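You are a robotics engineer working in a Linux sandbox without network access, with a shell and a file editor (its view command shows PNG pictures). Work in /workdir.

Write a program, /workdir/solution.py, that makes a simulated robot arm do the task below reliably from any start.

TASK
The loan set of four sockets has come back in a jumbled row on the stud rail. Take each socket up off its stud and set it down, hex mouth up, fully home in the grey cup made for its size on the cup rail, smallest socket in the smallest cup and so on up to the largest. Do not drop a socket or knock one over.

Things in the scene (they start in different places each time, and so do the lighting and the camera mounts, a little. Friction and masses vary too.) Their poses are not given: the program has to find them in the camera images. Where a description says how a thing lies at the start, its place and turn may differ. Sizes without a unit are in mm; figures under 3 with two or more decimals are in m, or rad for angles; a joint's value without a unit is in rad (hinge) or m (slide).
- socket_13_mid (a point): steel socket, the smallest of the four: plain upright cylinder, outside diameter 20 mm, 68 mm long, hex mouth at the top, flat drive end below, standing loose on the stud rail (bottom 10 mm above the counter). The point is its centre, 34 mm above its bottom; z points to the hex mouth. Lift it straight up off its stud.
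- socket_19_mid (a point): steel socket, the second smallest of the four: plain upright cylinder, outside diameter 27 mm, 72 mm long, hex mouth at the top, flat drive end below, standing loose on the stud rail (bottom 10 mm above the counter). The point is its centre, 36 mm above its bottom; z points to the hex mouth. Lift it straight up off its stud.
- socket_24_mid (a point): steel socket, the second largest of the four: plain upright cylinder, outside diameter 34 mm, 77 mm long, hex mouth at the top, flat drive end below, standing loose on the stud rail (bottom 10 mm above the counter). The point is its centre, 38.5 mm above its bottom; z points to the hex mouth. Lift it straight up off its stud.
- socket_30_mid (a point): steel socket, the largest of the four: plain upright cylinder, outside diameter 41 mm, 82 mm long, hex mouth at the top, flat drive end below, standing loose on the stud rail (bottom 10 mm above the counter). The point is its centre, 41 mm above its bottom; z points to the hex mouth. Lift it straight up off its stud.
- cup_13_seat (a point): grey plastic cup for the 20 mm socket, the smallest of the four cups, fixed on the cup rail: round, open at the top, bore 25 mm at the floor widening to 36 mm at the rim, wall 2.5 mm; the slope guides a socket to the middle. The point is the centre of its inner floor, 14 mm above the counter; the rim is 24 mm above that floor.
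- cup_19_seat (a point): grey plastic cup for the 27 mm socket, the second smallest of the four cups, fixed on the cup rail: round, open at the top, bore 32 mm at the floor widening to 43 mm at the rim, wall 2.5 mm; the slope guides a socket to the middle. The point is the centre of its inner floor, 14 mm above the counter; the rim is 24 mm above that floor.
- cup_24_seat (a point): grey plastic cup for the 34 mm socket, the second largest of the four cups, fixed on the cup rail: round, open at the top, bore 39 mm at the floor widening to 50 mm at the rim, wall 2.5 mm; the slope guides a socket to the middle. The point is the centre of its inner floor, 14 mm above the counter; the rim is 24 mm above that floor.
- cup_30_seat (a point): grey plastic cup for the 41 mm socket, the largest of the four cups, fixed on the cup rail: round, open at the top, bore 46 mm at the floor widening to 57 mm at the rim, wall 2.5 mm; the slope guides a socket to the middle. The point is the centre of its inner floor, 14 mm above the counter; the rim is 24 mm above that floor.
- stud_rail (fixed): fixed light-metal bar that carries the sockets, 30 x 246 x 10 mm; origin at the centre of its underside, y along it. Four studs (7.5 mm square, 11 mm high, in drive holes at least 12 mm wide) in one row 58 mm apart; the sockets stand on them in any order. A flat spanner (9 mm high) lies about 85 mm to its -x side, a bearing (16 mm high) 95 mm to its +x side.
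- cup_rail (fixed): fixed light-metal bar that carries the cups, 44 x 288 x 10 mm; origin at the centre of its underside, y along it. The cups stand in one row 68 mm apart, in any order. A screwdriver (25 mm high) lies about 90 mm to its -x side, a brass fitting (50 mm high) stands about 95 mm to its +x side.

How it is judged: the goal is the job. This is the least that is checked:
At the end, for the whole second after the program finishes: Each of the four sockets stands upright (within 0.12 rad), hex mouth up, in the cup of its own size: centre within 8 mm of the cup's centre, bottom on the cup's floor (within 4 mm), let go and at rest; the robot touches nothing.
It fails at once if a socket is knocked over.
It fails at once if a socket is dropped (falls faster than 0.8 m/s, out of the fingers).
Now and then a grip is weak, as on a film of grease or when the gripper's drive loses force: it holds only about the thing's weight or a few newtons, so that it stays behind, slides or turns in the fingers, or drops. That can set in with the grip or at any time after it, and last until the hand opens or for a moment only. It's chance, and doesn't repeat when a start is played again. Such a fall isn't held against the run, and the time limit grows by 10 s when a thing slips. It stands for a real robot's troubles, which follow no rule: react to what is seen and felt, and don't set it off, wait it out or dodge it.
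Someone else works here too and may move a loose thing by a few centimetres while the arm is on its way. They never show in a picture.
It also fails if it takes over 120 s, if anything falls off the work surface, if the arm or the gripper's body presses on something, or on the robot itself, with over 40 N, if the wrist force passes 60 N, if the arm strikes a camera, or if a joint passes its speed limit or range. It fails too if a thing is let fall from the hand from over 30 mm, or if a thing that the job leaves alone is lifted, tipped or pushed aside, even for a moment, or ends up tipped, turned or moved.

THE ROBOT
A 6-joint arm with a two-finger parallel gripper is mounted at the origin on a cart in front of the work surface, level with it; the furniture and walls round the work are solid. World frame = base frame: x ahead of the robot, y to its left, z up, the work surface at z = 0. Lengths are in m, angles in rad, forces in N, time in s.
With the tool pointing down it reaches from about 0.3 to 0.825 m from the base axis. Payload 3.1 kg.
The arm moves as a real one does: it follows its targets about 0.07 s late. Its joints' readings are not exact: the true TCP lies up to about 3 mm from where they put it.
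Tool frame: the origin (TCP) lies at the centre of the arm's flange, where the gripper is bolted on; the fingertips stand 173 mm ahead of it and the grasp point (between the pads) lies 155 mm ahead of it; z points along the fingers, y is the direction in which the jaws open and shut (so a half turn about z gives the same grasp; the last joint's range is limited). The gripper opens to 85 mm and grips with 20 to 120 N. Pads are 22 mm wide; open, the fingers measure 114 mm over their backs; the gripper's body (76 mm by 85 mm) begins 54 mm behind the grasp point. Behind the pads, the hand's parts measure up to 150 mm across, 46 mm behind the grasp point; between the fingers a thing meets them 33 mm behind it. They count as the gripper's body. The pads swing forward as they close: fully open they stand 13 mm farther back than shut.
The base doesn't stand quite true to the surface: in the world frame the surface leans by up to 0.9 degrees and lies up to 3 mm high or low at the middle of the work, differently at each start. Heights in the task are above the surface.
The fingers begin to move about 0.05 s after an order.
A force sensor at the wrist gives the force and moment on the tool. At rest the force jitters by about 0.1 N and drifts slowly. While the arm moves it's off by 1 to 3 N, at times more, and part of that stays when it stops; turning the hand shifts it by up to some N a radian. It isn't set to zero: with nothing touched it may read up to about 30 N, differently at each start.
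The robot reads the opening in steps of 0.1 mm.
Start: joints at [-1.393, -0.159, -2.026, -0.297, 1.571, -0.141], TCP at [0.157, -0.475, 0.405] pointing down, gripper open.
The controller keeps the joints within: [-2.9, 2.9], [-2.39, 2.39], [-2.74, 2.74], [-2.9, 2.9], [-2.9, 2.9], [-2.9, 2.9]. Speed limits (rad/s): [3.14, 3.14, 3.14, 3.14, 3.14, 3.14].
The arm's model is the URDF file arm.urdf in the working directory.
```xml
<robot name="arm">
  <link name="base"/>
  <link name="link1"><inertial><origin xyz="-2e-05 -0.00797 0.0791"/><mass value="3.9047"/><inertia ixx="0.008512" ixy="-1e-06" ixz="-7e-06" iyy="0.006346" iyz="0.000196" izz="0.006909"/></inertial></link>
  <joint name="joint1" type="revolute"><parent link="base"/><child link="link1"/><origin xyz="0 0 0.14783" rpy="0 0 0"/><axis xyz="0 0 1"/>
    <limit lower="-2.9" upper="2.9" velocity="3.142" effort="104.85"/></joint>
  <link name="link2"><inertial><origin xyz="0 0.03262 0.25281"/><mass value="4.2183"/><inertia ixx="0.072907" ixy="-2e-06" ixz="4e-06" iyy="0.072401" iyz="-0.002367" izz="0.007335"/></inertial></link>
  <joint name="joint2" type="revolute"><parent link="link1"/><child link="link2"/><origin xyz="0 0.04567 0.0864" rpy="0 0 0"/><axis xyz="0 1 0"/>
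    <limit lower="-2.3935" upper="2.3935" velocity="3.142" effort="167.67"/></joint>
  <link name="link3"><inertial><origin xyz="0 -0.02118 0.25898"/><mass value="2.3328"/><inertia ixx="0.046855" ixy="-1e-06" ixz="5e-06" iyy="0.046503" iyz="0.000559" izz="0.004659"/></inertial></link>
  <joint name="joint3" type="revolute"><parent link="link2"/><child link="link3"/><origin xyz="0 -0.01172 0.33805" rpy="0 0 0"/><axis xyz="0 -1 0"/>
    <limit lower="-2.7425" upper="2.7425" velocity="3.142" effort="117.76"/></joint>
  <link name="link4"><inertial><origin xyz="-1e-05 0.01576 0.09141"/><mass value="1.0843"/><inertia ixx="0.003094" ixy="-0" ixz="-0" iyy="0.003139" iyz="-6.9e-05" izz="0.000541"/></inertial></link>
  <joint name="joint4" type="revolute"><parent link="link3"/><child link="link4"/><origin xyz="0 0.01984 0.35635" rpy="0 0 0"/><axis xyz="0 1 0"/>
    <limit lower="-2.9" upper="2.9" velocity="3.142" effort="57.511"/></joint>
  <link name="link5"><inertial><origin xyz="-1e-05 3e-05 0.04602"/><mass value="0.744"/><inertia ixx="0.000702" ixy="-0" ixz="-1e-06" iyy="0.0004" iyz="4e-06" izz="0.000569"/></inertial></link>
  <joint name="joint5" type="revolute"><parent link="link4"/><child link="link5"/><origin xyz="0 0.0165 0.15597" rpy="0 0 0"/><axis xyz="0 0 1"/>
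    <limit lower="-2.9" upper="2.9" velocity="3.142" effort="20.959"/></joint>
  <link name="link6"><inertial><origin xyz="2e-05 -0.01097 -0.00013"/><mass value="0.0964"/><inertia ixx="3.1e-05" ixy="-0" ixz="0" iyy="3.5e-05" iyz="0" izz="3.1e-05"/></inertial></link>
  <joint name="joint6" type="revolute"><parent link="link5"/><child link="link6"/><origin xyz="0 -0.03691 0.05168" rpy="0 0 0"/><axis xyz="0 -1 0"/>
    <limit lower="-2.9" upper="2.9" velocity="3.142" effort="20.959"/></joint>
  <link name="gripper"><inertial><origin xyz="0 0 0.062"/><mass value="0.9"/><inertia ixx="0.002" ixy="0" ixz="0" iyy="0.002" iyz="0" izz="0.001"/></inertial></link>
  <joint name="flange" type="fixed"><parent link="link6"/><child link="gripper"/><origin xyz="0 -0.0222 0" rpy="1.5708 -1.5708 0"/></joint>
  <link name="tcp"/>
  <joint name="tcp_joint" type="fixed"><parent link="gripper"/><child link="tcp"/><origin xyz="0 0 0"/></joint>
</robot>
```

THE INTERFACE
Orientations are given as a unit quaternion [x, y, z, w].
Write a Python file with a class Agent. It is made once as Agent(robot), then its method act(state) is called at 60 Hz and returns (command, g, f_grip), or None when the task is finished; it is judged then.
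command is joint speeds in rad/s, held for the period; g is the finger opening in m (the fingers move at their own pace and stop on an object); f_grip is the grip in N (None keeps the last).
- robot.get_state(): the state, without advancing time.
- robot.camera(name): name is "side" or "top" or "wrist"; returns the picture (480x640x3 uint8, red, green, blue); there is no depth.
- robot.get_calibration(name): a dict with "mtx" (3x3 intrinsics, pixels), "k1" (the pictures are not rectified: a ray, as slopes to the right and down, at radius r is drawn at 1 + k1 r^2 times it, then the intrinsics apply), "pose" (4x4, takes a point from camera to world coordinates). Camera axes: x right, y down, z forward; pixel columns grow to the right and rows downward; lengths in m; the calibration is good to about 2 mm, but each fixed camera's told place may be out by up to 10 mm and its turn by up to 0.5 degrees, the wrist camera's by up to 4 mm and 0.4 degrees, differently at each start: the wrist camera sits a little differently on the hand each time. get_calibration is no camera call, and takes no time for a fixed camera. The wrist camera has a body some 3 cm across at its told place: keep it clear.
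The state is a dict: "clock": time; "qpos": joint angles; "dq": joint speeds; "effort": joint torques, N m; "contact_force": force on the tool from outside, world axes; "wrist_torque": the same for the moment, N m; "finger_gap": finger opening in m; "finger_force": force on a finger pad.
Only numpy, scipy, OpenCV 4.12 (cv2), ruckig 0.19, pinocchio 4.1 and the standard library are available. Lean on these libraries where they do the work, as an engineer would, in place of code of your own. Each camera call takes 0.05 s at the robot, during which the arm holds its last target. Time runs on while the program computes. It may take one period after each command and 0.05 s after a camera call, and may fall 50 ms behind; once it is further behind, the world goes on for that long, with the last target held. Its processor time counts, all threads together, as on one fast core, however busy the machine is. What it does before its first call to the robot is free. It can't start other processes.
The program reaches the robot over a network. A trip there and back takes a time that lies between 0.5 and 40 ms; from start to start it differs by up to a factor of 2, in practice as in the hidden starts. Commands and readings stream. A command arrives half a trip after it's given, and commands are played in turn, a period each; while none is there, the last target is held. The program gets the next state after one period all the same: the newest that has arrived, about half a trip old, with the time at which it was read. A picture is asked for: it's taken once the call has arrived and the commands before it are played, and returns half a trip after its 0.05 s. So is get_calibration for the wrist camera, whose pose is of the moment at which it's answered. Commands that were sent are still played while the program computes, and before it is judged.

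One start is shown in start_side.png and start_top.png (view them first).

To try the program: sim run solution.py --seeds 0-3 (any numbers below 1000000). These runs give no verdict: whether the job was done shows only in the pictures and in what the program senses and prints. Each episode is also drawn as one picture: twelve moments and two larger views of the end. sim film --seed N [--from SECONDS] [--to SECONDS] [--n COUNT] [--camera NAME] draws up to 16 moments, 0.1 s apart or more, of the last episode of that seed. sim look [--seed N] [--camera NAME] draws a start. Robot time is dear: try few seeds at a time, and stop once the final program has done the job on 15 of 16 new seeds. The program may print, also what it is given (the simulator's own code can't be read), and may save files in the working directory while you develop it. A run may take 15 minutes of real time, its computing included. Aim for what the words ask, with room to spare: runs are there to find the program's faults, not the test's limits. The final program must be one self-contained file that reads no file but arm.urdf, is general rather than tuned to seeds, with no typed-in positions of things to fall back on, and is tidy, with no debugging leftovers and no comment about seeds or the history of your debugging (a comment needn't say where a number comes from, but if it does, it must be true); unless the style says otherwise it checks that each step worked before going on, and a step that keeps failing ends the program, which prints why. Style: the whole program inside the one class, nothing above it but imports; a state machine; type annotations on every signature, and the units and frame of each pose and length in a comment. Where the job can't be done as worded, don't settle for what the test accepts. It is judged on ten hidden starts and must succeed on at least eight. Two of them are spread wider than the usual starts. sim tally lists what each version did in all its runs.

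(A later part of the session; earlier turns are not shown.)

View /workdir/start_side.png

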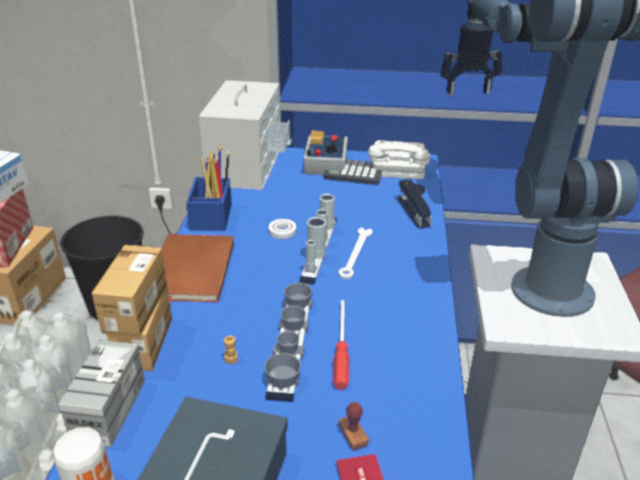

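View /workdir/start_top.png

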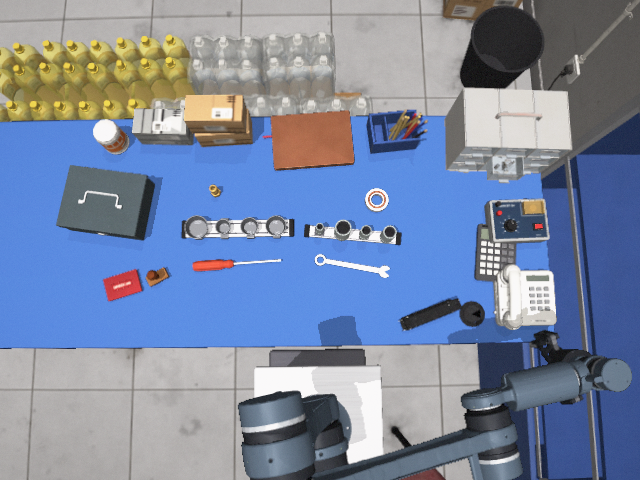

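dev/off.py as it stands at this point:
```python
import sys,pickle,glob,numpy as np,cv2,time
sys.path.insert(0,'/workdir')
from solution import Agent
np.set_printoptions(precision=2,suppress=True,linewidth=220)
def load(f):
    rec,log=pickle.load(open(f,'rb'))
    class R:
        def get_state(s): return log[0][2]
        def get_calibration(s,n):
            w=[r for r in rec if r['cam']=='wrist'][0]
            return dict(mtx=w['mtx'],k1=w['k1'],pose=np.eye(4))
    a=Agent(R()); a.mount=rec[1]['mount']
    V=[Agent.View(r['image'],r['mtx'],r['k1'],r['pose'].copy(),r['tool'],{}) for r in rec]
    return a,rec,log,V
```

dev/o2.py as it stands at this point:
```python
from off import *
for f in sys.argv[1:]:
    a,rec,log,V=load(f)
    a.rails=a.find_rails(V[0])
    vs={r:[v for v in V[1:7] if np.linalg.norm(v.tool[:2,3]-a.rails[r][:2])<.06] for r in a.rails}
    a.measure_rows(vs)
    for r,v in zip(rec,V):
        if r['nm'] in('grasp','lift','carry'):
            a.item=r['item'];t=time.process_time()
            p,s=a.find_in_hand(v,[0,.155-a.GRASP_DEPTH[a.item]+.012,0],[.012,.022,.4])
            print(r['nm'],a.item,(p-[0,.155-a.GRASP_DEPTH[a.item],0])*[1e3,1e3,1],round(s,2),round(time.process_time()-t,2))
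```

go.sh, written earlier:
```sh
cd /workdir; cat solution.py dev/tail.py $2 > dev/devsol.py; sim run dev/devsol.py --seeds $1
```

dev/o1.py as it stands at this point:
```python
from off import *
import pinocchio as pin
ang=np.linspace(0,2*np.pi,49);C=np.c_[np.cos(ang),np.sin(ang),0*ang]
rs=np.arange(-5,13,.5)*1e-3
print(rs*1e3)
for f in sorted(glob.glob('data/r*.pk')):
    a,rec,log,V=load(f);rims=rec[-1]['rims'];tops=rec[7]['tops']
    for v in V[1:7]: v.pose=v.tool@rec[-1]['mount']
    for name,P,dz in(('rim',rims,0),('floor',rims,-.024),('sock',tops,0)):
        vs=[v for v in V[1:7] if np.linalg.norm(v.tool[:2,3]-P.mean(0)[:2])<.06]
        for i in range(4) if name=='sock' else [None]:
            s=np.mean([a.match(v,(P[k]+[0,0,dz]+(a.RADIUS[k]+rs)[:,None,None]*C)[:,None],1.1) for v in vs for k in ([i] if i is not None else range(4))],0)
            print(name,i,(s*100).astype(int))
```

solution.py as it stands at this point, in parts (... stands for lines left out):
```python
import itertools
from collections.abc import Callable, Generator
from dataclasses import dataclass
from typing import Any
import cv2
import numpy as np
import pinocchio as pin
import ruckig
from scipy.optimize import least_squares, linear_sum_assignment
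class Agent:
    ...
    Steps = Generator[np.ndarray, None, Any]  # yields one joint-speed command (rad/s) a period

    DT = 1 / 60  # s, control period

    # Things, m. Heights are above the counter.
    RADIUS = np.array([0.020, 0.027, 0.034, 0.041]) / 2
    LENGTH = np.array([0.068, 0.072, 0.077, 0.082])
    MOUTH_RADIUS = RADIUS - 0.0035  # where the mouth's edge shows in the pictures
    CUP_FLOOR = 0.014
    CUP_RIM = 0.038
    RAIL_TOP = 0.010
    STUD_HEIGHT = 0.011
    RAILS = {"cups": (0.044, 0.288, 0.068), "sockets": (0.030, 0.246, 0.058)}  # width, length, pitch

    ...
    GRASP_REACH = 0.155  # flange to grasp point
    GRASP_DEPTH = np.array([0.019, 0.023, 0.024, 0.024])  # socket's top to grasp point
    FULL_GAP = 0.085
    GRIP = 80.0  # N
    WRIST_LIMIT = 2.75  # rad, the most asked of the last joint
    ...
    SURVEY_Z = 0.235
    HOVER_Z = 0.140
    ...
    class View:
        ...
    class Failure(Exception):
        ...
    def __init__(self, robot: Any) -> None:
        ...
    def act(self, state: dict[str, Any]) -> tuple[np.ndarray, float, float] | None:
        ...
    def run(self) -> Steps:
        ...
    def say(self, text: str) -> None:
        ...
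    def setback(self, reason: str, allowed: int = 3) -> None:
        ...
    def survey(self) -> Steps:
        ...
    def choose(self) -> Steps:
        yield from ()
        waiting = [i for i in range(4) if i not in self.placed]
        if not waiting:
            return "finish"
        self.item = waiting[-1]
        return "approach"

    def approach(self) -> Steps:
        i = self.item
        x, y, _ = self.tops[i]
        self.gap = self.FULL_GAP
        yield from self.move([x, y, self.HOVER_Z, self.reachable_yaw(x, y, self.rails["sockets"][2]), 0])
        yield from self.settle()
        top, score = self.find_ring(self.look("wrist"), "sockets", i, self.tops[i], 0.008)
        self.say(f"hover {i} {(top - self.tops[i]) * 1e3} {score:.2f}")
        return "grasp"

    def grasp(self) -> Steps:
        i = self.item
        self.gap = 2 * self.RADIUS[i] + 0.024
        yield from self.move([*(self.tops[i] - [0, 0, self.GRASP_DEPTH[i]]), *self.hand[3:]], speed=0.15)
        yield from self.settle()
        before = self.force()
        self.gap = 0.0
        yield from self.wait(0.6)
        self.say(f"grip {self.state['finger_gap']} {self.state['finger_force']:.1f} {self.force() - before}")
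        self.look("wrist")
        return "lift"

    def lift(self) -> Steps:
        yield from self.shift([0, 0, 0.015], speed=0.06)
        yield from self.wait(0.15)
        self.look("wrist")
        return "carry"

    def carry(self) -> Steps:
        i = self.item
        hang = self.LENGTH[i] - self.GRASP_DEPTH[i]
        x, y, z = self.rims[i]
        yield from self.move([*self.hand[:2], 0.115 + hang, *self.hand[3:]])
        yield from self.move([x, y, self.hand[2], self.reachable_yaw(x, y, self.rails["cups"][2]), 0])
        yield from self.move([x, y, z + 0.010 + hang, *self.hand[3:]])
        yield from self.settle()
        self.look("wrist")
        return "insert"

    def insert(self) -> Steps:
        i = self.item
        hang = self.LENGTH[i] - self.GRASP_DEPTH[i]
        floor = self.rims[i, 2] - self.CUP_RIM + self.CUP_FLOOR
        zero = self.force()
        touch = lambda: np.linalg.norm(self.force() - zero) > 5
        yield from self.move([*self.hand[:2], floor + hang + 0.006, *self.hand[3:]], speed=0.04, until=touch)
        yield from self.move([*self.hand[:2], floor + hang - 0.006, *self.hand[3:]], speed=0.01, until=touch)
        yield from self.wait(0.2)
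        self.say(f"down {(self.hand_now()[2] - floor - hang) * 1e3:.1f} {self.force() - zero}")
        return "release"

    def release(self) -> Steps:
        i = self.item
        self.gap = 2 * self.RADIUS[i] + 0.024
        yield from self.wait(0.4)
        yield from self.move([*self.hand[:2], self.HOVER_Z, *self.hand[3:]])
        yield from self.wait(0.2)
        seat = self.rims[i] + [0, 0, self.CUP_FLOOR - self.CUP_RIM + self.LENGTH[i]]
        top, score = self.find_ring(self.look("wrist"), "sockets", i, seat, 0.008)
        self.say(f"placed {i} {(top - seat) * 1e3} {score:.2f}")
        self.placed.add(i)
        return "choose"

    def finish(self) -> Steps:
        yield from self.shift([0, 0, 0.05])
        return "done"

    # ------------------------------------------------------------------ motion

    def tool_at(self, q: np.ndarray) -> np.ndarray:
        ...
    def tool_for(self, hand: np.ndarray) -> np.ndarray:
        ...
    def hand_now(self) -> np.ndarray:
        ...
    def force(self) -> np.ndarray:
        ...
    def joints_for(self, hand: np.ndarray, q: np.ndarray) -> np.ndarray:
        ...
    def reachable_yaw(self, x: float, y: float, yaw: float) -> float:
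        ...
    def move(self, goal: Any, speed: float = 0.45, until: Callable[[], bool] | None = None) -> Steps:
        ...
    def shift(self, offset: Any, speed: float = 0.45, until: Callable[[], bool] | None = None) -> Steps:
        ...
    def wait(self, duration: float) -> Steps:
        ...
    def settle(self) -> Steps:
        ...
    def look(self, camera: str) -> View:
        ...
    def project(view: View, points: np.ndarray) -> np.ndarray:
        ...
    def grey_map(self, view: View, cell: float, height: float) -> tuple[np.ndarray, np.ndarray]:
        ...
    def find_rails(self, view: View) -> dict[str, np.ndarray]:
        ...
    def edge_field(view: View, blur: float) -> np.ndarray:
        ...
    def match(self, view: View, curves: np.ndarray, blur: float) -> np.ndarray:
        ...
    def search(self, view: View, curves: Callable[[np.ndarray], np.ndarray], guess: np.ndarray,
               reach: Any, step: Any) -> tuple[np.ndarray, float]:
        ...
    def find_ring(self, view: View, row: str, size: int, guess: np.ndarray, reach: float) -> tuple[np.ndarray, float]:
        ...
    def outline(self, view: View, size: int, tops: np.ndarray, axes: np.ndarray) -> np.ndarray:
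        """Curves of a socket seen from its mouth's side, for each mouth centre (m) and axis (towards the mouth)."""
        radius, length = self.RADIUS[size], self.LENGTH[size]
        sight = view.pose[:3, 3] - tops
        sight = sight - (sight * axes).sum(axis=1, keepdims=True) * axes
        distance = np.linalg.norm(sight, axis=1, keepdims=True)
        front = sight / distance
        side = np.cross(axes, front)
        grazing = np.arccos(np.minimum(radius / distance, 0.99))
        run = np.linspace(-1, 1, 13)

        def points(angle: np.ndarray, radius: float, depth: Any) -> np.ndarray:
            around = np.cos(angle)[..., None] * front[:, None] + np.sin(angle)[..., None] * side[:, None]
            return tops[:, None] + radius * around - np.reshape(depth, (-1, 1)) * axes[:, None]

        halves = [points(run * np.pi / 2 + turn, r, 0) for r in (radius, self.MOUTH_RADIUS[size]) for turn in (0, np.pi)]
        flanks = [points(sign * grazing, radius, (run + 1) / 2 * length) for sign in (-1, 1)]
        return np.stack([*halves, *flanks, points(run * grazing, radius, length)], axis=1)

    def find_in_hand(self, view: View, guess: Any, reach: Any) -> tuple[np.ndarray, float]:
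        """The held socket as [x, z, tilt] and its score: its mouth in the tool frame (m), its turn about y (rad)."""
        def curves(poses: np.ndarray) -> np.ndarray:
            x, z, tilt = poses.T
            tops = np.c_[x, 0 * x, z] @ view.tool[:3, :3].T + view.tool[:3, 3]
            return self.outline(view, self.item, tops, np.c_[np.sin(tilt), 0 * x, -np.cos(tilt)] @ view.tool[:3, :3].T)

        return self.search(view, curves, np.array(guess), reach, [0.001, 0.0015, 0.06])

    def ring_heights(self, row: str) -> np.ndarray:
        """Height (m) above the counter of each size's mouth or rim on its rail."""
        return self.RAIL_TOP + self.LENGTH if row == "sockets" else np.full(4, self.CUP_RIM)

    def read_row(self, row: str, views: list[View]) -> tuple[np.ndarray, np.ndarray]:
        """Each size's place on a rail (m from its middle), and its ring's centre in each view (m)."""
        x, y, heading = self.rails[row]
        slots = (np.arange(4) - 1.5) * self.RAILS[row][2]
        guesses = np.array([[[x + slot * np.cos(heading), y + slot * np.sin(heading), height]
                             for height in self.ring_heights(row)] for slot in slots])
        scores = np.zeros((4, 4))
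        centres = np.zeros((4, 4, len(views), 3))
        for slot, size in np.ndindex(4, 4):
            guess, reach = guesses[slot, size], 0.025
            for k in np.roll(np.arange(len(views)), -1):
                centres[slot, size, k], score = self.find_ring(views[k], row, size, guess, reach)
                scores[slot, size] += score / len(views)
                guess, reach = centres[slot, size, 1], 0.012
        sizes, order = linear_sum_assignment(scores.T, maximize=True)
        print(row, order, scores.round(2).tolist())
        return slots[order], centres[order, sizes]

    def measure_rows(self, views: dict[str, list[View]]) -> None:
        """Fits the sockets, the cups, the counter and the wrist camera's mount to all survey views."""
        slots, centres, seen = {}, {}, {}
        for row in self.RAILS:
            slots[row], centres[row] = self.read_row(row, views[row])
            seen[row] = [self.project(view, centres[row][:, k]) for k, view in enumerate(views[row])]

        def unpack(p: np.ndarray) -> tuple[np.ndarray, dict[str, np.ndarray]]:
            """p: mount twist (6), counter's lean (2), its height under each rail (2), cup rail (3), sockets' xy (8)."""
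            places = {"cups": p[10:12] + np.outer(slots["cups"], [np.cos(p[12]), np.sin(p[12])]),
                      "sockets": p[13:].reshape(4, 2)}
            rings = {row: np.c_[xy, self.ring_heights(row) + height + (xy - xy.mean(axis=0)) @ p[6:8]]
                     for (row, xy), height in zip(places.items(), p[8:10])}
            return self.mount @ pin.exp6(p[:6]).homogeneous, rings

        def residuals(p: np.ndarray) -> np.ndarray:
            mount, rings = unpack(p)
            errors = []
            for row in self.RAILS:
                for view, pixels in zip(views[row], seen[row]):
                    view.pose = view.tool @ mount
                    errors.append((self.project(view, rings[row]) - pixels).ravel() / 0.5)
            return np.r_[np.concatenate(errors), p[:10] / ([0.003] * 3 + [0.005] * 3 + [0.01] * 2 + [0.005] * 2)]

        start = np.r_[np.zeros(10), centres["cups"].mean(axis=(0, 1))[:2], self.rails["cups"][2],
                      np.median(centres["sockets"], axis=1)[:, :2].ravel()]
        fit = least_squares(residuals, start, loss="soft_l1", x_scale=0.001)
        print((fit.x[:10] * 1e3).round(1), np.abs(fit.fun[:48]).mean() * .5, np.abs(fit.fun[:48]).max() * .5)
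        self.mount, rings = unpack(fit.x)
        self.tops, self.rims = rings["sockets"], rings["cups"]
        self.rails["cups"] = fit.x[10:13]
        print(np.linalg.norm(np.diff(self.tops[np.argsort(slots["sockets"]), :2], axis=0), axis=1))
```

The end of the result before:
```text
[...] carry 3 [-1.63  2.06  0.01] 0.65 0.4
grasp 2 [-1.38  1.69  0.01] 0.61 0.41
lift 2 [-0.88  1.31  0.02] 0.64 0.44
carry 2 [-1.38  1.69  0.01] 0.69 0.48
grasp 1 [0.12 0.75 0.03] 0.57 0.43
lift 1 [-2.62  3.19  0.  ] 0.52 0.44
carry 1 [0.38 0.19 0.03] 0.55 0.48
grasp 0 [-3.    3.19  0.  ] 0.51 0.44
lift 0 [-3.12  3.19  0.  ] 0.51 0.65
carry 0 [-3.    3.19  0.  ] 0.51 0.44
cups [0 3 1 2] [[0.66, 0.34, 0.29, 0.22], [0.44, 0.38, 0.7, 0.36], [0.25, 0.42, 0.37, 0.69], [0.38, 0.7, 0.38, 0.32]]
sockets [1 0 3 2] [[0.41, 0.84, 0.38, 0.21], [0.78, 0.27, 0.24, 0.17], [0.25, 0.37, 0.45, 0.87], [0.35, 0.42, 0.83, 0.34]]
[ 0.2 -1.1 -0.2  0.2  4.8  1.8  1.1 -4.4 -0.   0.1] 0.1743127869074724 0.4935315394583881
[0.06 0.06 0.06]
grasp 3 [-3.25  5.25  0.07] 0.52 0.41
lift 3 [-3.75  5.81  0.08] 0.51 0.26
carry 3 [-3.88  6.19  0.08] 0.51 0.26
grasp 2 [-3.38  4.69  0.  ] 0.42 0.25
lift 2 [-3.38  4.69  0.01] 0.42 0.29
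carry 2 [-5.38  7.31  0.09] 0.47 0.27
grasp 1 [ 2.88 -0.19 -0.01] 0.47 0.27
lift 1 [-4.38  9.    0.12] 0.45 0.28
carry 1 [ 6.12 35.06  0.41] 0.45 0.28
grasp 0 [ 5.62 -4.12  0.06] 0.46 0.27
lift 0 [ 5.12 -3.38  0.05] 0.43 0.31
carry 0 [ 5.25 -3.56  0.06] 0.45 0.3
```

```bash
cd /workdir; cat > dev/o3.py <<'E'
from off import *
rows=[]
for f in sorted(glob.glob('data/r*.pk'))[:3]:
    a,rec,log,V=load(f);row=[]
    for r,v in zip(rec,V):
        if r['nm'] in('lift',):
            im=np.clip(v.image[220:,200:420,::-1]*2.,0,255).astype('u1')
            e=np.linalg.norm(a.edge_field(v,.5),axis=2)[220:,200:420]
            im[e>.4]=(0,0,255)
            row.append(cv2.resize(im,None,fx=2,fy=2))
    rows.append(np.hstack(row))
cv2.imwrite('m.png',np.vstack(rows))
E
python dev/o3.py
```

View /workdir/m.png

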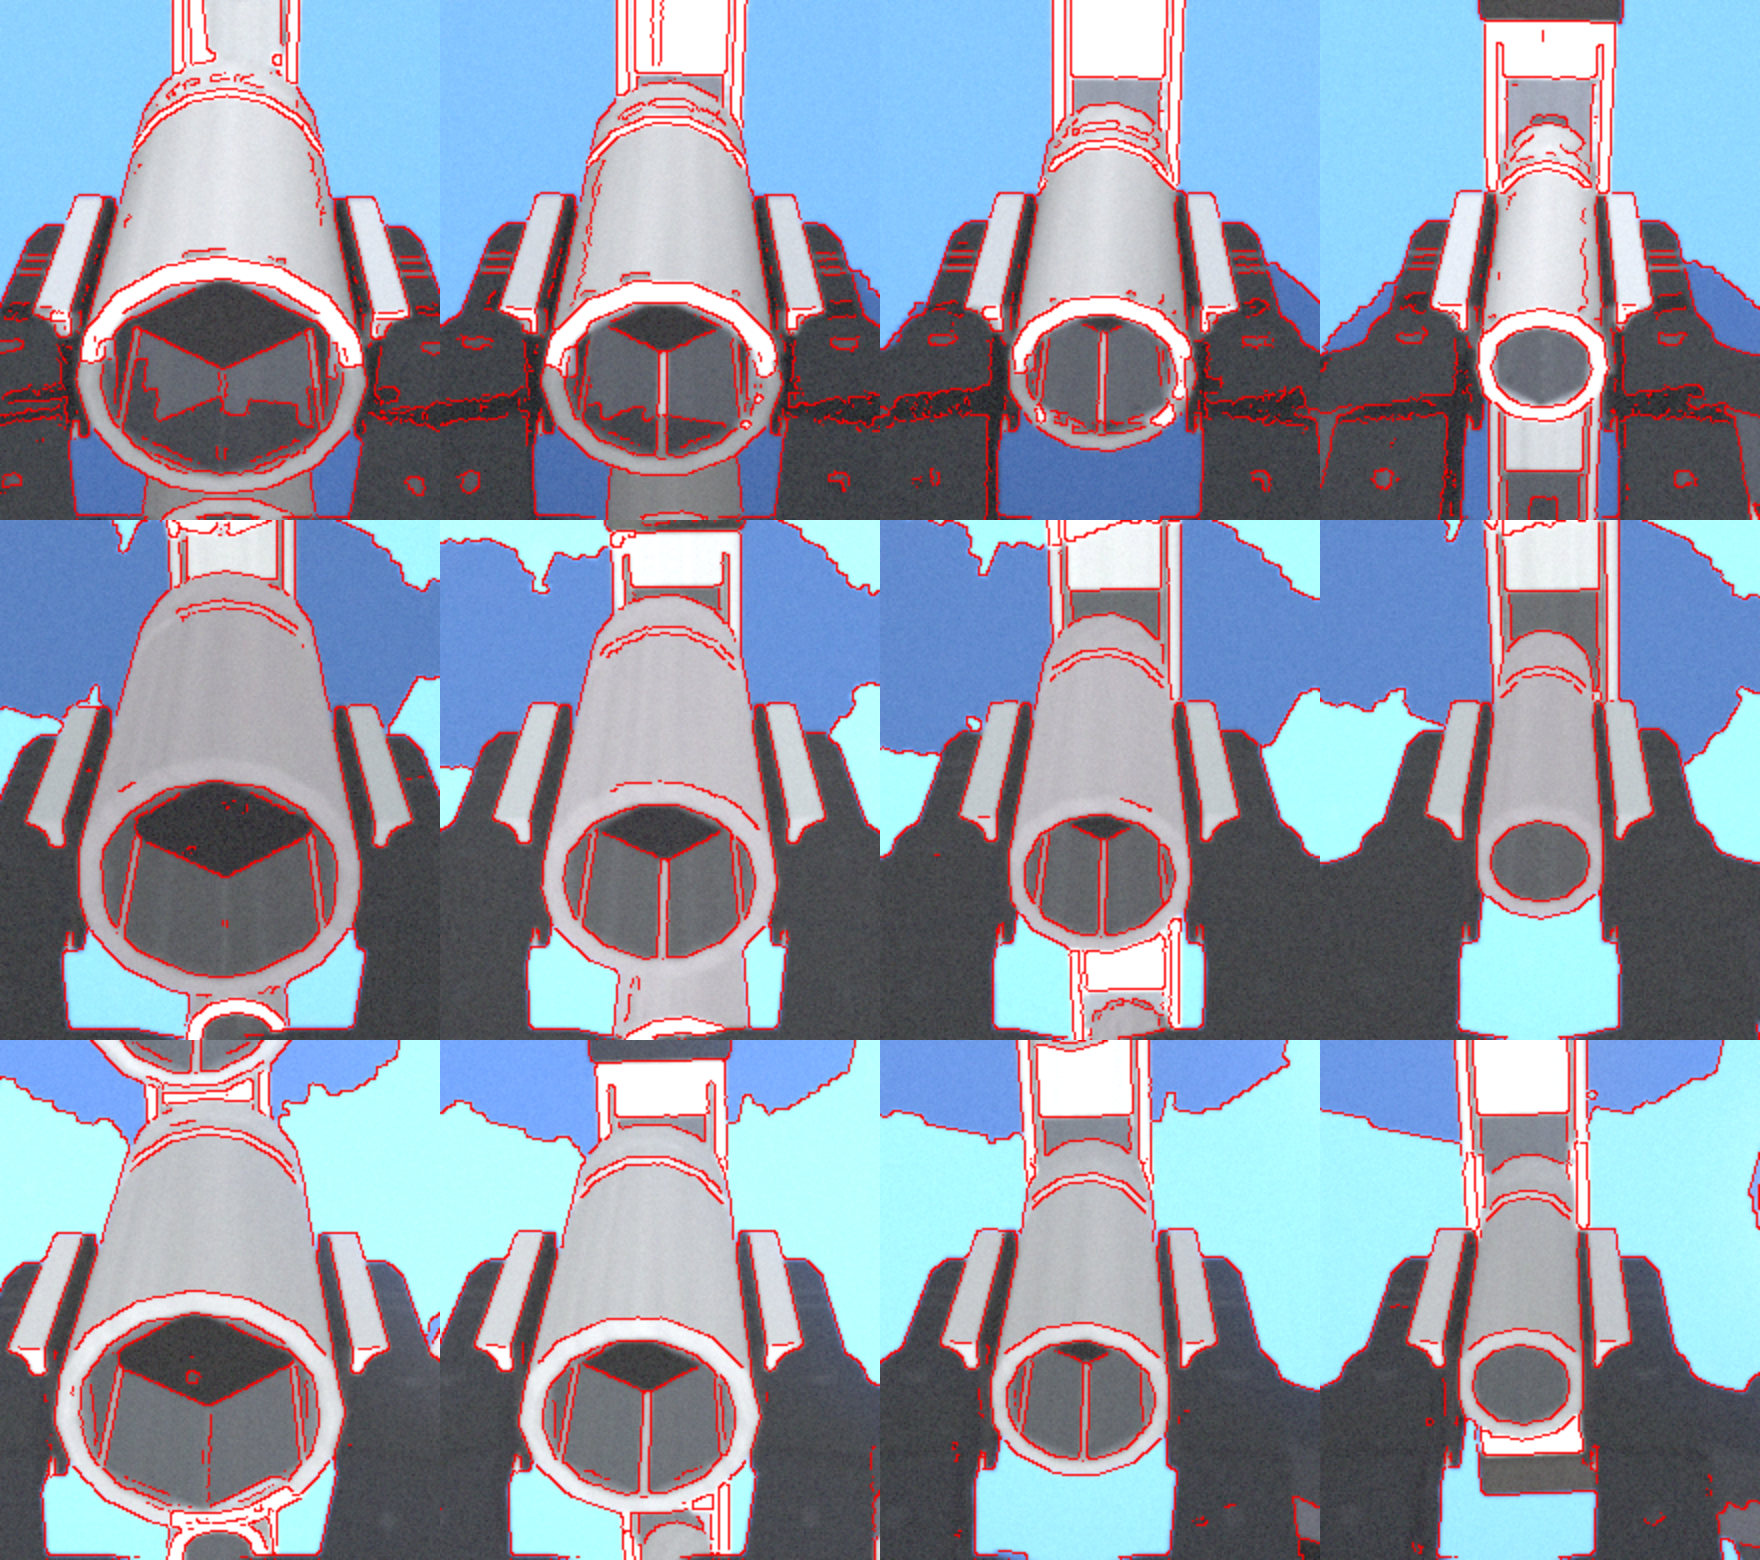

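```bash
cd /workdir; cat > dev/o4.py <<'E'
from off import *
ang=np.linspace(0,2*np.pi,49);C=np.c_[np.cos(ang),np.sin(ang),0*ang]
for f in sorted(glob.glob('data/r*.pk')):
    a,rec,log,V=load(f)
    a.rails=a.find_rails(V[0])
    vs={r:[v for v in V[1:7] if np.linalg.norm(v.tool[:2,3]-a.rails[r][:2])<.06] for r in a.rails}
    a.measure_rows(vs)
    for r,v in zip(rec,V):
        if r['nm']=='lift':
            i=r['item'];v.pose=a.mount;R=a.RADIUS[i];z=.155-a.GRASP_DEPTH[i]
            def cur(p):
                c=np.c_[p[:,:2],np.full(len(p),z)]
                return np.stack([c[:,None]+(R-p[:,k,None,None])*C for k in(2,3)],1)
            p,s=a.search(v,cur,np.array([0,0,0.0003,.0032]),[.004,.002,.001,.001],[.0005]*4)
            arc=np.linspace(-1,1,25);A=np.c_[np.cos(arc),np.sin(arc),0*arc]
            h=np.arange(-4,22,.5)*1e-3
            sc=a.match(v,(np.c_[0*h+p[0],0*h+p[1],z+a.LENGTH[i]-h][:,None]+(R-p[2])*A)[:,None],.8)
            pk=[(round(h[k]*1e3,1),round(sc[k].item(),2)) for k in range(1,len(h)-1) if sc[k]>.3 and sc[k]>=max(sc[k-1],sc[k+1])]
            print(i,p*1e3,round(s,2),np.array(pk).tolist())
E
python dev/o4.py | grep -v '^[cs\[]'
```

```text
3 [1.13 0.56 0.11 3.45] 0.89 [[2.5, 0.37], [20.5, 0.88]]
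2 [1.06 0.56 0.17 3.45] 0.82 [[2.5, 0.61], [20.5, 0.87]]
1 [1.38 0.56 0.17 2.89] 0.8 [[2.5, 0.67], [20.5, 0.87]]
0 [-0.38  0.5   0.11  2.7 ] 0.86 [[1.5, 0.72], [20.0, 0.89]]
3 [ 0.81 -0.31  0.3   3.83] 0.68 [[6.5, 0.46]]
2 [ 0.69 -0.31  0.36  3.7 ] 0.67 [[5.5, 0.62]]
1 [ 1.13 -0.38  0.36  3.01] 0.69 [[4.5, 0.64]]
0 [ 0.5  -0.31  0.3   2.95] 0.69 [[3.5, 0.81]]
3 [ 0.88 -1.06  0.24  3.58] 0.82 [[4.5, 0.5]]
2 [ 0.38 -1.06  0.17  3.58] 0.81 [[4.5, 0.5]]
1 [ 2.69 -0.88  0.55  3.2 ] 0.85 [[5.0, 0.5]]
0 [ 2.38 -0.94  0.42  3.01] 0.79 [[5.0, 0.65]]
```

```bash
cd /workdir; python - <<'E'
s=open('dev/o4.py').read()
s=s.replace("h=np.arange(-4,22,.5)","h=np.arange(-4,40,.5)").replace("c=np.c_[p[:,:2],np.full(len(p),z)]","c=p[:,:3]").replace("(R-p[:,k,None,None])*C for k in(2,3)","(R-w)*C for w in(.00025,[.0029,.003,.0036,.0036][i])")
s=s.replace("np.array([0,0,0.0003,.0032]),[.004,.002,.001,.001],[.0005]*4","np.array([0,0,z]),[.006,.002,.006],[.0005]*3").replace("z+a.LENGTH","p[2]+a.LENGTH").replace("(R-p[2])*A","R*A").replace("p*1e3","(p-[0,0,z])*1e3")
open('dev/o4.py','w').write(s)
E
python dev/o4.py | grep -v '^[cs\[]'
```

```text
3 [ 1.75  0.56 -0.75] 0.89 [[4.0, 0.36], [21.5, 0.9], [26.5, 0.79]]
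2 [ 1.63  0.62 -0.69] 0.82 [[3.5, 0.61], [21.5, 0.86], [25.5, 0.73]]
1 [ 1.88  0.62 -0.62] 0.8 [[4.0, 0.65], [21.5, 0.85], [25.5, 0.68]]
0 [ 0.56  0.5  -1.19] 0.83 [[3.0, 0.68], [21.0, 0.91], [24.5, 0.67]]
3 [ 0.   -0.31  0.94] 0.65 [[6.0, 0.46], [22.5, 0.32]]
2 [ 0.19 -0.31  0.69] 0.67 [[5.5, 0.61], [23.0, 0.4], [27.0, 0.36]]
1 [ 0.38 -0.38  0.94] 0.68 [[4.5, 0.64], [22.5, 0.45], [26.0, 0.39]]
0 [-0.56 -0.31  1.44] 0.68 [[3.5, 0.81], [21.5, 0.5], [25.0, 0.41]]
3 [ 1.13 -1.   -0.37] 0.83 [[5.5, 0.48], [23.0, 0.71], [27.0, 0.66]]
2 [ 0.69 -1.06 -0.44] 0.81 [[5.5, 0.46], [22.5, 0.75], [26.5, 0.61]]
1 [ 1.19 -0.94  1.87] 0.85 [[5.0, 0.48], [22.5, 0.73], [26.5, 0.65]]
0 [ 0.5  -1.    2.44] 0.78 [[4.0, 0.64], [21.5, 0.72], [25.5, 0.68]]
```

```bash
cd /workdir; python - <<'E'
s=open('solution.py').read()
s=s.replace("MOUTH_RADIUS = RADIUS - 0.0035  # where the mouth's edge shows in the pictures","""MOUTH_RADIUS = RADIUS - [0.0029, 0.0030, 0.0036, 0.0036]  # where the mouth's edge shows in the pictures
    BANDS = (0.0045, 0.022, 0.026)  # where a held socket shows its foot and its groove, from the drive end""")
s=s.replace("return np.stack([*halves, *flanks, points(run * grazing, radius, length)], axis=1)","bands = [points(run * grazing * 0.8, radius, length - height) for height in self.BANDS]\n        return np.stack([*halves, *flanks, *bands], axis=1)")
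s=s.replace("radius, length = self.RADIUS[size], self.LENGTH[size]\n        sight","radius, length = self.RADIUS[size] - 0.00025, self.LENGTH[size]\n        sight")
s=s.replace("""            x, z, tilt = poses.T
            tops = np.c_[x, 0 * x, z] @""","""            tilt = poses[:, 3]
            tops = poses[:, :3] @""").replace("np.c_[np.sin(tilt), 0 * x,","np.c_[np.sin(tilt), 0 * tilt,").replace("[0.001, 0.0015, 0.06])","[0.001, 0.0005, 0.001, 0.04])")
open('solution.py','w').write(s)
s=open('dev/o2.py').read()
s=s[:s.index("            p,s=")]+"""            n=np.array([0,0,.155-a.GRASP_DEPTH[a.item],0])
            if r['nm']=='grasp': p,s=a.find_in_hand(v,n,[.004,.002,.005,0]);b=p
            elif r['nm']=='lift': p,s=a.find_in_hand(v,b,[.001,0,.002,.04])
            else: p,s=a.find_in_hand(v,b+[0,0,.012,0],[.012,0,.018,.4])
            print(r['nm'],a.item,(p-n)*[1e3,1e3,1e3,1],round(s,2),round(time.process_time()-t,2))
"""
open('dev/o2.py','w').write(s)
E
python dev/o2.py data/r*.pk | grep  '^[gl]\|^carry'
```

```text
grasp 3 [ 2.12  1.   -1.63  0.  ] 0.82 0.09
lift 3 [ 2.    1.   -1.63 -0.01] 0.8 0.06
carry 3 [ 2.    1.   -1.5  -0.01] 0.8 0.9
grasp 2 [ 2.12  1.   -1.75 -0.01] 0.78 0.1
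lift 2 [ 2.    1.   -1.63 -0.01] 0.78 0.06
carry 2 [ 1.88  1.   -1.38 -0.01] 0.76 0.56
grasp 1 [ 2.25  1.   -1.5  -0.01] 0.78 0.07
lift 1 [ 2.12  1.   -1.38 -0.01] 0.76 0.06
carry 1 [ 2.25  1.06 -1.5  -0.01] 0.74 0.6
grasp 0 [ 1.63  1.   -2.88 -0.01] 0.77 0.07
lift 0 [ 1.5   1.   -2.75 -0.01] 0.73 0.05
carry 0 [ 1.63  1.   -2.88 -0.01] 0.7 0.65
grasp 3 [-0.25 -0.19  0.37  0.  ] 0.56 0.07
lift 3 [-0.38 -0.19  0.5   0.  ] 0.59 0.06
carry 3 [-0.38 -0.19  0.5   0.  ] 0.66 0.76
grasp 2 [-0.38 -0.19  0.63  0.  ] 0.62 0.07
lift 2 [-0.38 -0.19  0.5   0.  ] 0.66 0.05
carry 2 [-0.25 -0.19  0.38  0.01] 0.66 0.55
grasp 1 [ 0.5  -0.19  0.    0.  ] 0.64 0.07
lift 1 [ 0.5  -0.19  0.    0.  ] 0.67 0.06
carry 1 [ 0.5  -0.19 -0.12  0.  ] 0.67 0.57
grasp 0 [-0.38 -0.19  0.25 -0.01] 0.66 0.09
lift 0 [-0.38 -0.19  0.25 -0.01] 0.65 0.06
carry 0 [-0.25 -0.19  0.25 -0.01] 0.67 0.58
grasp 3 [ 1.63 -0.75 -0.75  0.01] 0.71 0.08
lift 3 [ 1.5  -0.75 -0.63  0.01] 0.78 0.06
carry 3 [ 1.75 -0.69 -0.75  0.01] 0.78 0.81
grasp 2 [ 0.75 -0.75 -0.25  0.  ] 0.76 0.07
lift 2 [ 0.88 -0.75 -0.5   0.  ] 0.77 0.05
carry 2 [ 0.88 -0.75 -0.38  0.  ] 0.74 0.65
grasp 1 [ 1.5  -0.75  1.63  0.  ] 0.76 0.07
lift 1 [ 1.38 -0.75  1.75  0.  ] 0.76 0.06
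carry 1 [ 1.5  -0.69  1.75  0.  ] 0.71 0.57
grasp 0 [ 1.38 -0.75  1.5  -0.01] 0.69 0.08
lift 0 [ 1.5  -0.75  1.38  0.  ] 0.72 0.06
carry 0 [ 1.38 -0.75  1.62  0.  ] 0.74 0.56
```

```bash
cd /workdir; python - <<'E'
s=open('solution.py').read()
a=s.index('    def approach(self)');b=s.index('    def finish(self)')
s=s[:a]+'''    def approach(self) -> Steps:
        """Looks at the socket from just above it."""
        i = self.item
        x, y, _ = self.tops[i]
        self.gap = self.FULL_GAP
        yield from self.move([x, y, self.HOVER_Z, self.reachable_yaw(x, y, self.rails["sockets"][2]), 0])
        yield from self.settle()
        top, score = self.find_ring(self.look("wrist"), "sockets", i, self.tops[i], 0.008)
        self.say(f"hover {i} {(top - self.tops[i]) * 1e3} {score:.2f}")
        return "grasp"

    def grasp(self) -> Steps:
        i = self.item
        self.gap = 2 * self.RADIUS[i] + 0.024
        yield from self.move([*(self.tops[i] - [0, 0, self.GRASP_DEPTH[i]]), *self.hand[3:]], speed=0.15)
        yield from self.wait(0.1)
        self.gap = 0.0
        yield from self.wait(0.5)
        self.held = np.array([0, 0, self.GRASP_REACH - self.GRASP_DEPTH[i], 0])
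        self.held_seen, score = self.find_in_hand(self.look("wrist"), self.held, [0.004, 0.002, 0.005, 0])
        self.say(f"grip {self.state['finger_gap']:.4f} {self.state['finger_force']:.1f} {(self.held_seen - self.held) * 1e3} {score:.2f}")
        return "lift"

    def check_hold(self) -> float:
        view = self.look("wrist")
        seen, score = self.find_in_hand(view, self.held_seen, [0.001, 0, 0.002, 0.04])
        if score < 0.5:
            seen, score = self.find_in_hand(view, self.held_seen + [0, 0, 0.015, 0], [0.012, 0, 0.02, 0.4])
        change = seen - self.held_seen
        self.held, self.held_seen = self.held + change, seen
        if np.abs(change[:3]).max() > 0.001 or score < .55:
            self.say(f"HOLD {change * 1e3} {score:.2f} {self.state['finger_gap']:.4f} {self.state['finger_force']:.1f}")
        return change

    def lift(self) -> Steps:
        yield from self.shift([0, 0, 0.015], speed=0.06)
        yield from self.wait(0.1)
        self.check_hold()
        return "carry"

    def carry(self) -> Steps:
        i = self.item
        hang = self.LENGTH[i] - self.GRASP_DEPTH[i]
        x, y, z = self.rims[i]
        yield from self.move([*self.hand[:2], 0.115 + hang, *self.hand[3:]])
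        yield from self.move([x, y, self.hand[2], self.reachable_yaw(x, y, self.rails["cups"][2]), 0])
        self.check_hold()
        yield from self.move([x, y, z + 0.010 + hang, *self.hand[3:]])
        yield from self.settle()
        self.check_hold()
        return "insert"

'''+s[s.index('    def insert(self)'):]
s=s.replace('''        print(row, order, scores.round(2).tolist())\n''','''        print(row, order, scores[order, sizes])\n''').replace('''        print(np.linalg.norm(np.diff(self.tops[np.argsort(slots["sockets"]), :2], axis=0), axis=1))\n''','')
open('solution.py','w').write(s)
E
sh dev/go.sh 10-17 | grep -v 'peaks\|printed\|drawn'
```

```text
seed 10: ran (53.38 s, 0.81 s of it while the program computed)
    tag 5920_17801
    cups [1 2 3 0] [0.69 0.55 0.6  0.83]
    sockets [3 2 1 0] [0.8  0.75 0.81 0.85]
    [ 2.4 -1.9 -1.3 -0.9 -1.2 -0.6 -3.8  3.7  0.8 -3.1] 0.16815080922036726 0.47620335137497705
    [ 12.4 s] hover 3 [0.   1.87 0.  ] 0.82
    [ 13.8 s] grip 0.0396 81.3 [ 0.    0.69 -2.88  5.  ] 0.65
    [ 20.0 s] down -4.5 [-2.47 -0.16  9.18]
    [ 21.2 s] placed 3 [ 2.44 -0.56  0.  ] 0.78
    [ 23.1 s] hover 2 [0.75 0.75 0.  ] 0.79
    [ 24.5 s] grip 0.0325 79.7 [ 1.63  0.75 -0.13 -5.  ] 0.67
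    [ 30.2 s] down -0.9 [-2.11 -0.72  7.99]
    [ 31.4 s] placed 2 [1.5 1.5 0. ] 0.78
    [ 33.3 s] hover 1 [1.31 1.12 0.  ] 0.78
    [ 34.7 s] grip 0.0253 79.0 [ 0.25  0.69 -1.13 -5.  ] 0.74
    [ 40.3 s] down -2.2 [-1.91 -0.53  8.17]
    [ 41.5 s] placed 1 [1.87 0.19 0.  ] 0.74
    [ 43.5 s] hover 0 [ 1.69 -0.38  0.  ] 0.78
    [ 44.9 s] grip 0.0183 78.2 [ 0.88  0.69 -0.88 -5.  ] 0.69
    [ 50.2 s] down -1.5 [-1.96 -0.13  7.47]
    [ 51.4 s] placed 0 [ 2.25 -0.56  0.  ] 0.82
    [ 52.0 s] all four sockets stand in their cups
seed 11: ran (52.37 s, 0.83 s of it while the program computed)
    tag 6496_17801
    cups [0 3 2 1] [0.59 0.65 0.64 0.66]
    sockets [2 3 1 0] [0.79 0.83 0.84 0.89]
    [  1.1  -2.1  -2.9   0.6 -13.7  -1.7  -0.7  -5.   -1.5  -3.5] 0.17126374624187038 0.5076073493251556
    [ 12.3 s] hover 3 [0.94 1.31 0.  ] 0.86
    [ 13.7 s] grip 0.0395 81.8 [ 1.38  1.31 -2.12 10.  ] 0.72
    [ 18.8 s] down 1.5 [-2.06  0.2   8.24]
    [ 20.0 s] placed 3 [1.87 1.88 0.  ] 0.85
    [ 21.6 s] hover 2 [0.75 0.56 0.  ] 0.81
    [ 23.0 s] grip 0.0333 32.8 [ 1.75  1.31 -3.38 15.  ] 0.79
    [ 23.6 s] HOLD [-0.12  0.    2.37  0.  ] 0.76 0.0324 80.0
    [ 28.8 s] down -1.7 [-0.47 -0.15  3.66]
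    [ 30.0 s] placed 2 [1.69 2.25 0.  ] 0.83
    [ 31.5 s] hover 1 [ 0.75 -0.56  0.  ] 0.87
    [ 33.0 s] grip 0.0253 79.1 [ 1.13  1.38 -3.88 10.  ] 0.77
    [ 38.9 s] down -4.3 [-0.78 -0.06  3.7 ]
    [ 40.2 s] placed 1 [1.5  1.69 0.  ] 0.81
    [ 42.1 s] hover 0 [0.37 0.   0.  ] 0.81
    [ 43.5 s] grip 0.0183 78.5 [ 1.63  1.31 -3.38  5.  ] 0.74
    [ 49.2 s] down -4.2 [-2.    0.25  7.25]
    [ 50.4 s] placed 0 [2.44 2.06 0.  ] 0.91
    [ 51.0 s] all four sockets stand in their cups
seed 12: ran (50.55 s, 0.74 s of it while the program computed)
    tag 9697_17800
    cups [3 2 0 1] [0.67 0.56 0.7  0.67]
    sockets [1 2 0 3] [0.76 0.85 0.94 0.93]
    [-0.7  1.1  2.2 -0.5  1.1  0.6  3.9 -7.4  4.2  0.3] 0.16127851867534856 0.6098458372752305
    [ 11.4 s] hover 3 [0.   0.75 0.  ] 0.90
    [ 12.8 s] grip 0.0395 82.1 [ 3.75  0.19 -0.38 15.  ] 0.83
    [ 18.4 s] down -0.9 [-2.01  1.16  8.86]
    [ 19.6 s] placed 3 [0.75 2.44 0.  ] 0.81
    [ 21.2 s] hover 2 [0.37 0.38 0.  ] 0.94
    [ 22.6 s] grip 0.0324 80.1 [5.25 0.06 2.63 0.  ] 0.64
    [ 23.1 s] HOLD [ 1.88  0.06 -3.12 15.  ] 0.86 0.0324 79.7
    [ 28.1 s] down 0.3 [ 0.25 -5.07  2.59]
    [ 29.3 s] placed 2 [1.12 3.75 0.  ] 0.89
    [ 31.3 s] hover 1 [0.37 0.19 0.  ] 0.84
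    [ 32.7 s] grip 0.0253 79.1 [5.62 0.06 0.63 5.  ] 0.81
    [ 38.1 s] down -0.7 [-2.17  0.9   8.41]
    [ 39.3 s] placed 1 [1.31 4.31 0.  ] 0.81
    [ 40.8 s] hover 0 [0.56 0.19 0.  ] 0.85
    [ 42.2 s] grip 0.0181 78.5 [ 5.12 -0.06  2.13 -5.  ] 0.70
    [ 47.4 s] down 0.2 [ 0.39 -5.18  2.54]
    [ 48.6 s] placed 0 [1.31 4.31 0.  ] 0.79
    [ 49.2 s] all four sockets stand in their cups
seed 13: ran (50.76 s, 0.68 s of it while the program computed)
    tag 2215_17801
    cups [2 3 1 0] [0.54 0.64 0.71 0.79]
    sockets [0 2 1 3] [0.87 0.81 0.92 0.9 ]
    [-2.   0.7  1.  -1.7 -5.5 -0.6  0.1 -1.6  0.2  1.6] 0.18938467044267573 1.2044506682642009
    [ 11.7 s] hover 3 [0.38 0.38 0.  ] 0.75
    [ 13.0 s] grip 0.0396 81.5 [2.25 0.06 1.37 0.  ] 0.68
    [ 18.9 s] down -0.6 [-2.04  0.88  8.05]
    [ 20.1 s] placed 3 [1.69 1.69 0.  ] 0.73
    [ 22.3 s] hover 2 [0.19 0.38 0.  ] 0.76
    [ 23.7 s] grip 0.0331 38.1 [1.25 0.12 1.75 0.  ] 0.65
    [ 26.2 s] HOLD [-0.62  0.    1.87 60.  ] 0.63 0.0324 79.8
    [ 28.8 s] down 2.2 [-2.41  0.8   8.09]
    [ 30.0 s] placed 2 [ 1.5  -3.56  0.  ] 0.67
    [ 31.8 s] hover 1 [0.56 0.   0.  ] 0.76
    [ 33.2 s] grip 0.0253 79.1 [ 1.88  0.06  0.88 -5.  ] 0.69
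    [ 38.6 s] down -0.3 [-2.12  0.5   8.7 ]
    [ 39.8 s] placed 1 [2.06 1.13 0.  ] 0.75
    [ 41.1 s] hover 0 [ 0.   -0.19  0.  ] 0.80
    [ 42.5 s] grip 0.0181 78.7 [ 1.88  0.12  0.75 -5.  ] 0.63
    [ 44.8 s] HOLD [-0.25  0.    0.37  0.  ] 0.51 0.0181 78.2
    [ 47.7 s] down -0.4 [-2.18  0.82  7.89]
    [ 48.9 s] placed 0 [1.69 0.75 0.  ] 0.77
    [ 49.5 s] all four sockets stand in their cups
seed 14: ran (52.33 s, 0.95 s of it while the program computed)
    tag 0190_17929
    cups [2 1 0 3] [0.58 0.69 0.73 0.61]
    sockets [0 1 2 3] [0.83 0.86 0.82 0.83]
    [-1.7 -0.8  0.2 -0.4  0.3  0.7  1.8 -7.4  2.2 -1.1] 0.15751706111486818 0.5703734269137613
    [ 11.9 s] hover 3 [0.56 0.75 0.  ] 0.83
    [ 13.3 s] grip 0.0395 81.7 [-0.38  0.19  0.87 15.  ] 0.77
    [ 18.9 s] down 0.2 [-1.65  0.53  9.06]
    [ 20.1 s] placed 3 [ 0.94 -1.31  0.  ] 0.75
    [ 21.7 s] hover 2 [ 0.75 -0.19  0.  ] 0.82
    [ 23.1 s] grip 0.0324 80.2 [5.25 0.19 0.63 5.  ] 0.77
    [ 29.3 s] down -1.0 [-1.32 -1.86  6.85]
    [ 30.5 s] placed 2 [0.56 4.13 0.  ] 0.81
    [ 32.4 s] hover 1 [ 0.75 -0.37  0.  ] 0.79
    [ 33.9 s] grip 0.0253 79.2 [5.12 0.19 0.63 0.  ] 0.72
    [ 39.4 s] down -0.9 [-1.67  0.51  8.11]
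    [ 40.6 s] placed 1 [-0.38  3.19  0.  ] 0.76
    [ 42.2 s] hover 0 [ 0.56 -0.19  0.  ] 0.82
    [ 43.6 s] grip 0.0181 78.6 [4.63 0.19 1.13 0.  ] 0.76
    [ 49.2 s] down -0.5 [-1.01 -1.72  7.  ]
    [ 50.4 s] placed 0 [0.56 3.94 0.  ] 0.66
    [ 51.0 s] all four sockets stand in their cups
seed 15: ran (53.08 s, 0.84 s of it while the program computed)
    tag 0343_17939
    cups [3 0 2 1] [0.63 0.72 0.68 0.78]
    sockets [1 3 0 2] [0.78 0.86 0.89 0.87]
    [ 4.2  0.7  0.2  2.5 -3.6 -1.4  0.  10.2  2.6 -3.3] 0.21211296629879328 0.9147463148599684
    [ 11.9 s] hover 3 [0.75 0.56 0.  ] 0.84
    [ 13.3 s] grip 0.0396 81.2 [ 0.    1.19 -2.25  0.  ] 0.80
    [ 18.9 s] down -3.1 [-1.45 -0.23  4.2 ]
    [ 20.0 s] placed 3 [ 1.69 -1.5   0.  ] 0.78
    [ 21.7 s] hover 2 [1.31 2.25 0.  ] 0.88
    [ 23.1 s] grip 0.0324 80.0 [ 0.12  1.19 -3.13  0.  ] 0.80
    [ 29.3 s] down -3.7 [-1.84 -0.72  7.81]
    [ 30.5 s] placed 2 [ 2.62 -1.5   0.  ] 0.84
    [ 32.3 s] hover 1 [ 0.75 -0.19  0.  ] 0.85
    [ 33.7 s] grip 0.0253 79.0 [ 1.5   1.13 -2.75 -5.  ] 0.75
    [ 39.3 s] down -4.1 [-1.57  0.07  7.25]
    [ 40.5 s] placed 1 [2.44 0.38 0.  ] 0.85
    [ 42.2 s] hover 0 [0.94 0.94 0.  ] 0.80
    [ 43.7 s] grip 0.0183 78.2 [ 0.88  1.25 -3.75 -5.  ] 0.74
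    [ 50.0 s] down -3.9 [-1.34 -0.41  6.47]
    [ 51.2 s] placed 0 [ 2.62 -0.75  0.  ] 0.82
    [ 51.8 s] all four sockets stand in their cups
seed 16: ran (52.68 s, 0.72 s of it while the program computed)
    tag 6968_17942
    cups [0 2 3 1] [0.69 0.61 0.74 0.72]
    sockets [3 0 2 1] [0.87 0.83 0.85 0.93]
    [-0.3 -2.2  1.2 -0.3 -1.9 -0.4 -0.2 -7.8  4.2  1.4] 0.15226932779333424 0.7086902581851291
    [ 12.0 s] hover 3 [-0.19  0.75  0.  ] 0.85
    [ 13.3 s] grip 0.0396 81.3 [ 2.   -0.44 -1.25 10.  ] 0.66
    [ 18.8 s] down -2.1 [-2.01  1.06  8.78]
    [ 19.9 s] placed 3 [0.75 1.13 0.  ] 0.75
    [ 21.7 s] hover 2 [0.19 0.19 0.  ] 0.79
    [ 23.1 s] grip 0.0324 80.1 [ 4.12 -0.38 -2.25  5.  ] 0.74
    [ 28.9 s] down -2.7 [-2.3   0.76  8.14]
    [ 30.1 s] placed 2 [1.31 3.56 0.  ] 0.78
    [ 31.6 s] hover 1 [0.   0.94 0.  ] 0.82
    [ 33.0 s] grip 0.0253 78.8 [ 4.75 -0.38 -1.75 10.  ] 0.75
    [ 38.6 s] down -2.2 [-1.92  0.72  7.57]
    [ 39.8 s] placed 1 [0.94 3.37 0.  ] 0.78
    [ 41.8 s] hover 0 [0.38 0.38 0.  ] 0.75
    [ 43.2 s] grip 0.0183 78.2 [ 2.   -0.44 -0.12 -5.  ] 0.71
    [ 49.6 s] down -3.2 [-2.06  0.97  7.08]
    [ 50.8 s] placed 0 [1.5  2.44 0.  ] 0.81
    [ 51.4 s] all four sockets stand in their cups
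seed 17: ran (52.13 s, 1.98 s of it while the program computed)
    tag 0887_17957
    cups [0 1 2 3] [0.69 0.69 0.73 0.69]
    sockets [2 0 1 3] [0.79 0.89 0.9  0.95]
    [ 0.6  2.   1.9 -2.1 -5.8 -1.1 -0.5  5.3  4.6 -0.5] 0.20103956764732622 0.7086220229340938
    [ 12.0 s] hover 3 [0.19 0.56 0.  ] 0.84
    [ 13.4 s] grip 0.0395 81.6 [ 1.88  0.   -1.13  0.  ] 0.81
    [ 18.7 s] down -1.7 [-2.48 -1.08  9.22]
    [ 19.8 s] placed 3 [0.75 1.69 0.  ] 0.80
    [ 21.6 s] hover 2 [0.75 1.69 0.  ] 0.80
    [ 23.0 s] grip 0.0324 79.9 [-0.62  0.06 -0.75 -5.  ] 0.79
    [ 28.2 s] down -1.6 [-2.74 -0.69  8.75]
    [ 29.4 s] placed 2 [ 0.94 -0.38  0.  ] 0.78
    [ 31.0 s] hover 1 [0.75 1.88 0.  ] 0.88
    [ 32.5 s] grip 0.0265 18.0 [-0.25  0.   -1.25 -5.  ] 0.81
    [ 33.0 s] HOLD [ 0.  0. 12.  0.] 0.81 0.0268 6.8
    [ 35.3 s] HOLD [  9.88   0.19   2.37 430.  ] 0.26 0.0000 0.0
    [ 37.0 s] HOLD [  11.      0.75   35.   -120.  ] 0.54 0.0000 0.0
    [ 39.7 s] down -6.0 [ 0.29 -0.17  0.03]
    [ 40.9 s] placed 1 [ 4.88 -9.    0.  ] 0.14
    [ 42.2 s] hover 0 [0.38 1.87 0.  ] 0.83
    [ 43.7 s] grip 0.0181 78.5 [ -1.63   0.     0.63 -15.  ] 0.78
    [ 49.1 s] down -2.6 [-2.64 -0.05  7.86]
    [ 50.3 s] placed 0 [ 1.5  -1.31  0.  ] 0.81
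    [ 50.8 s] all four sockets stand in their cups
8 run
```

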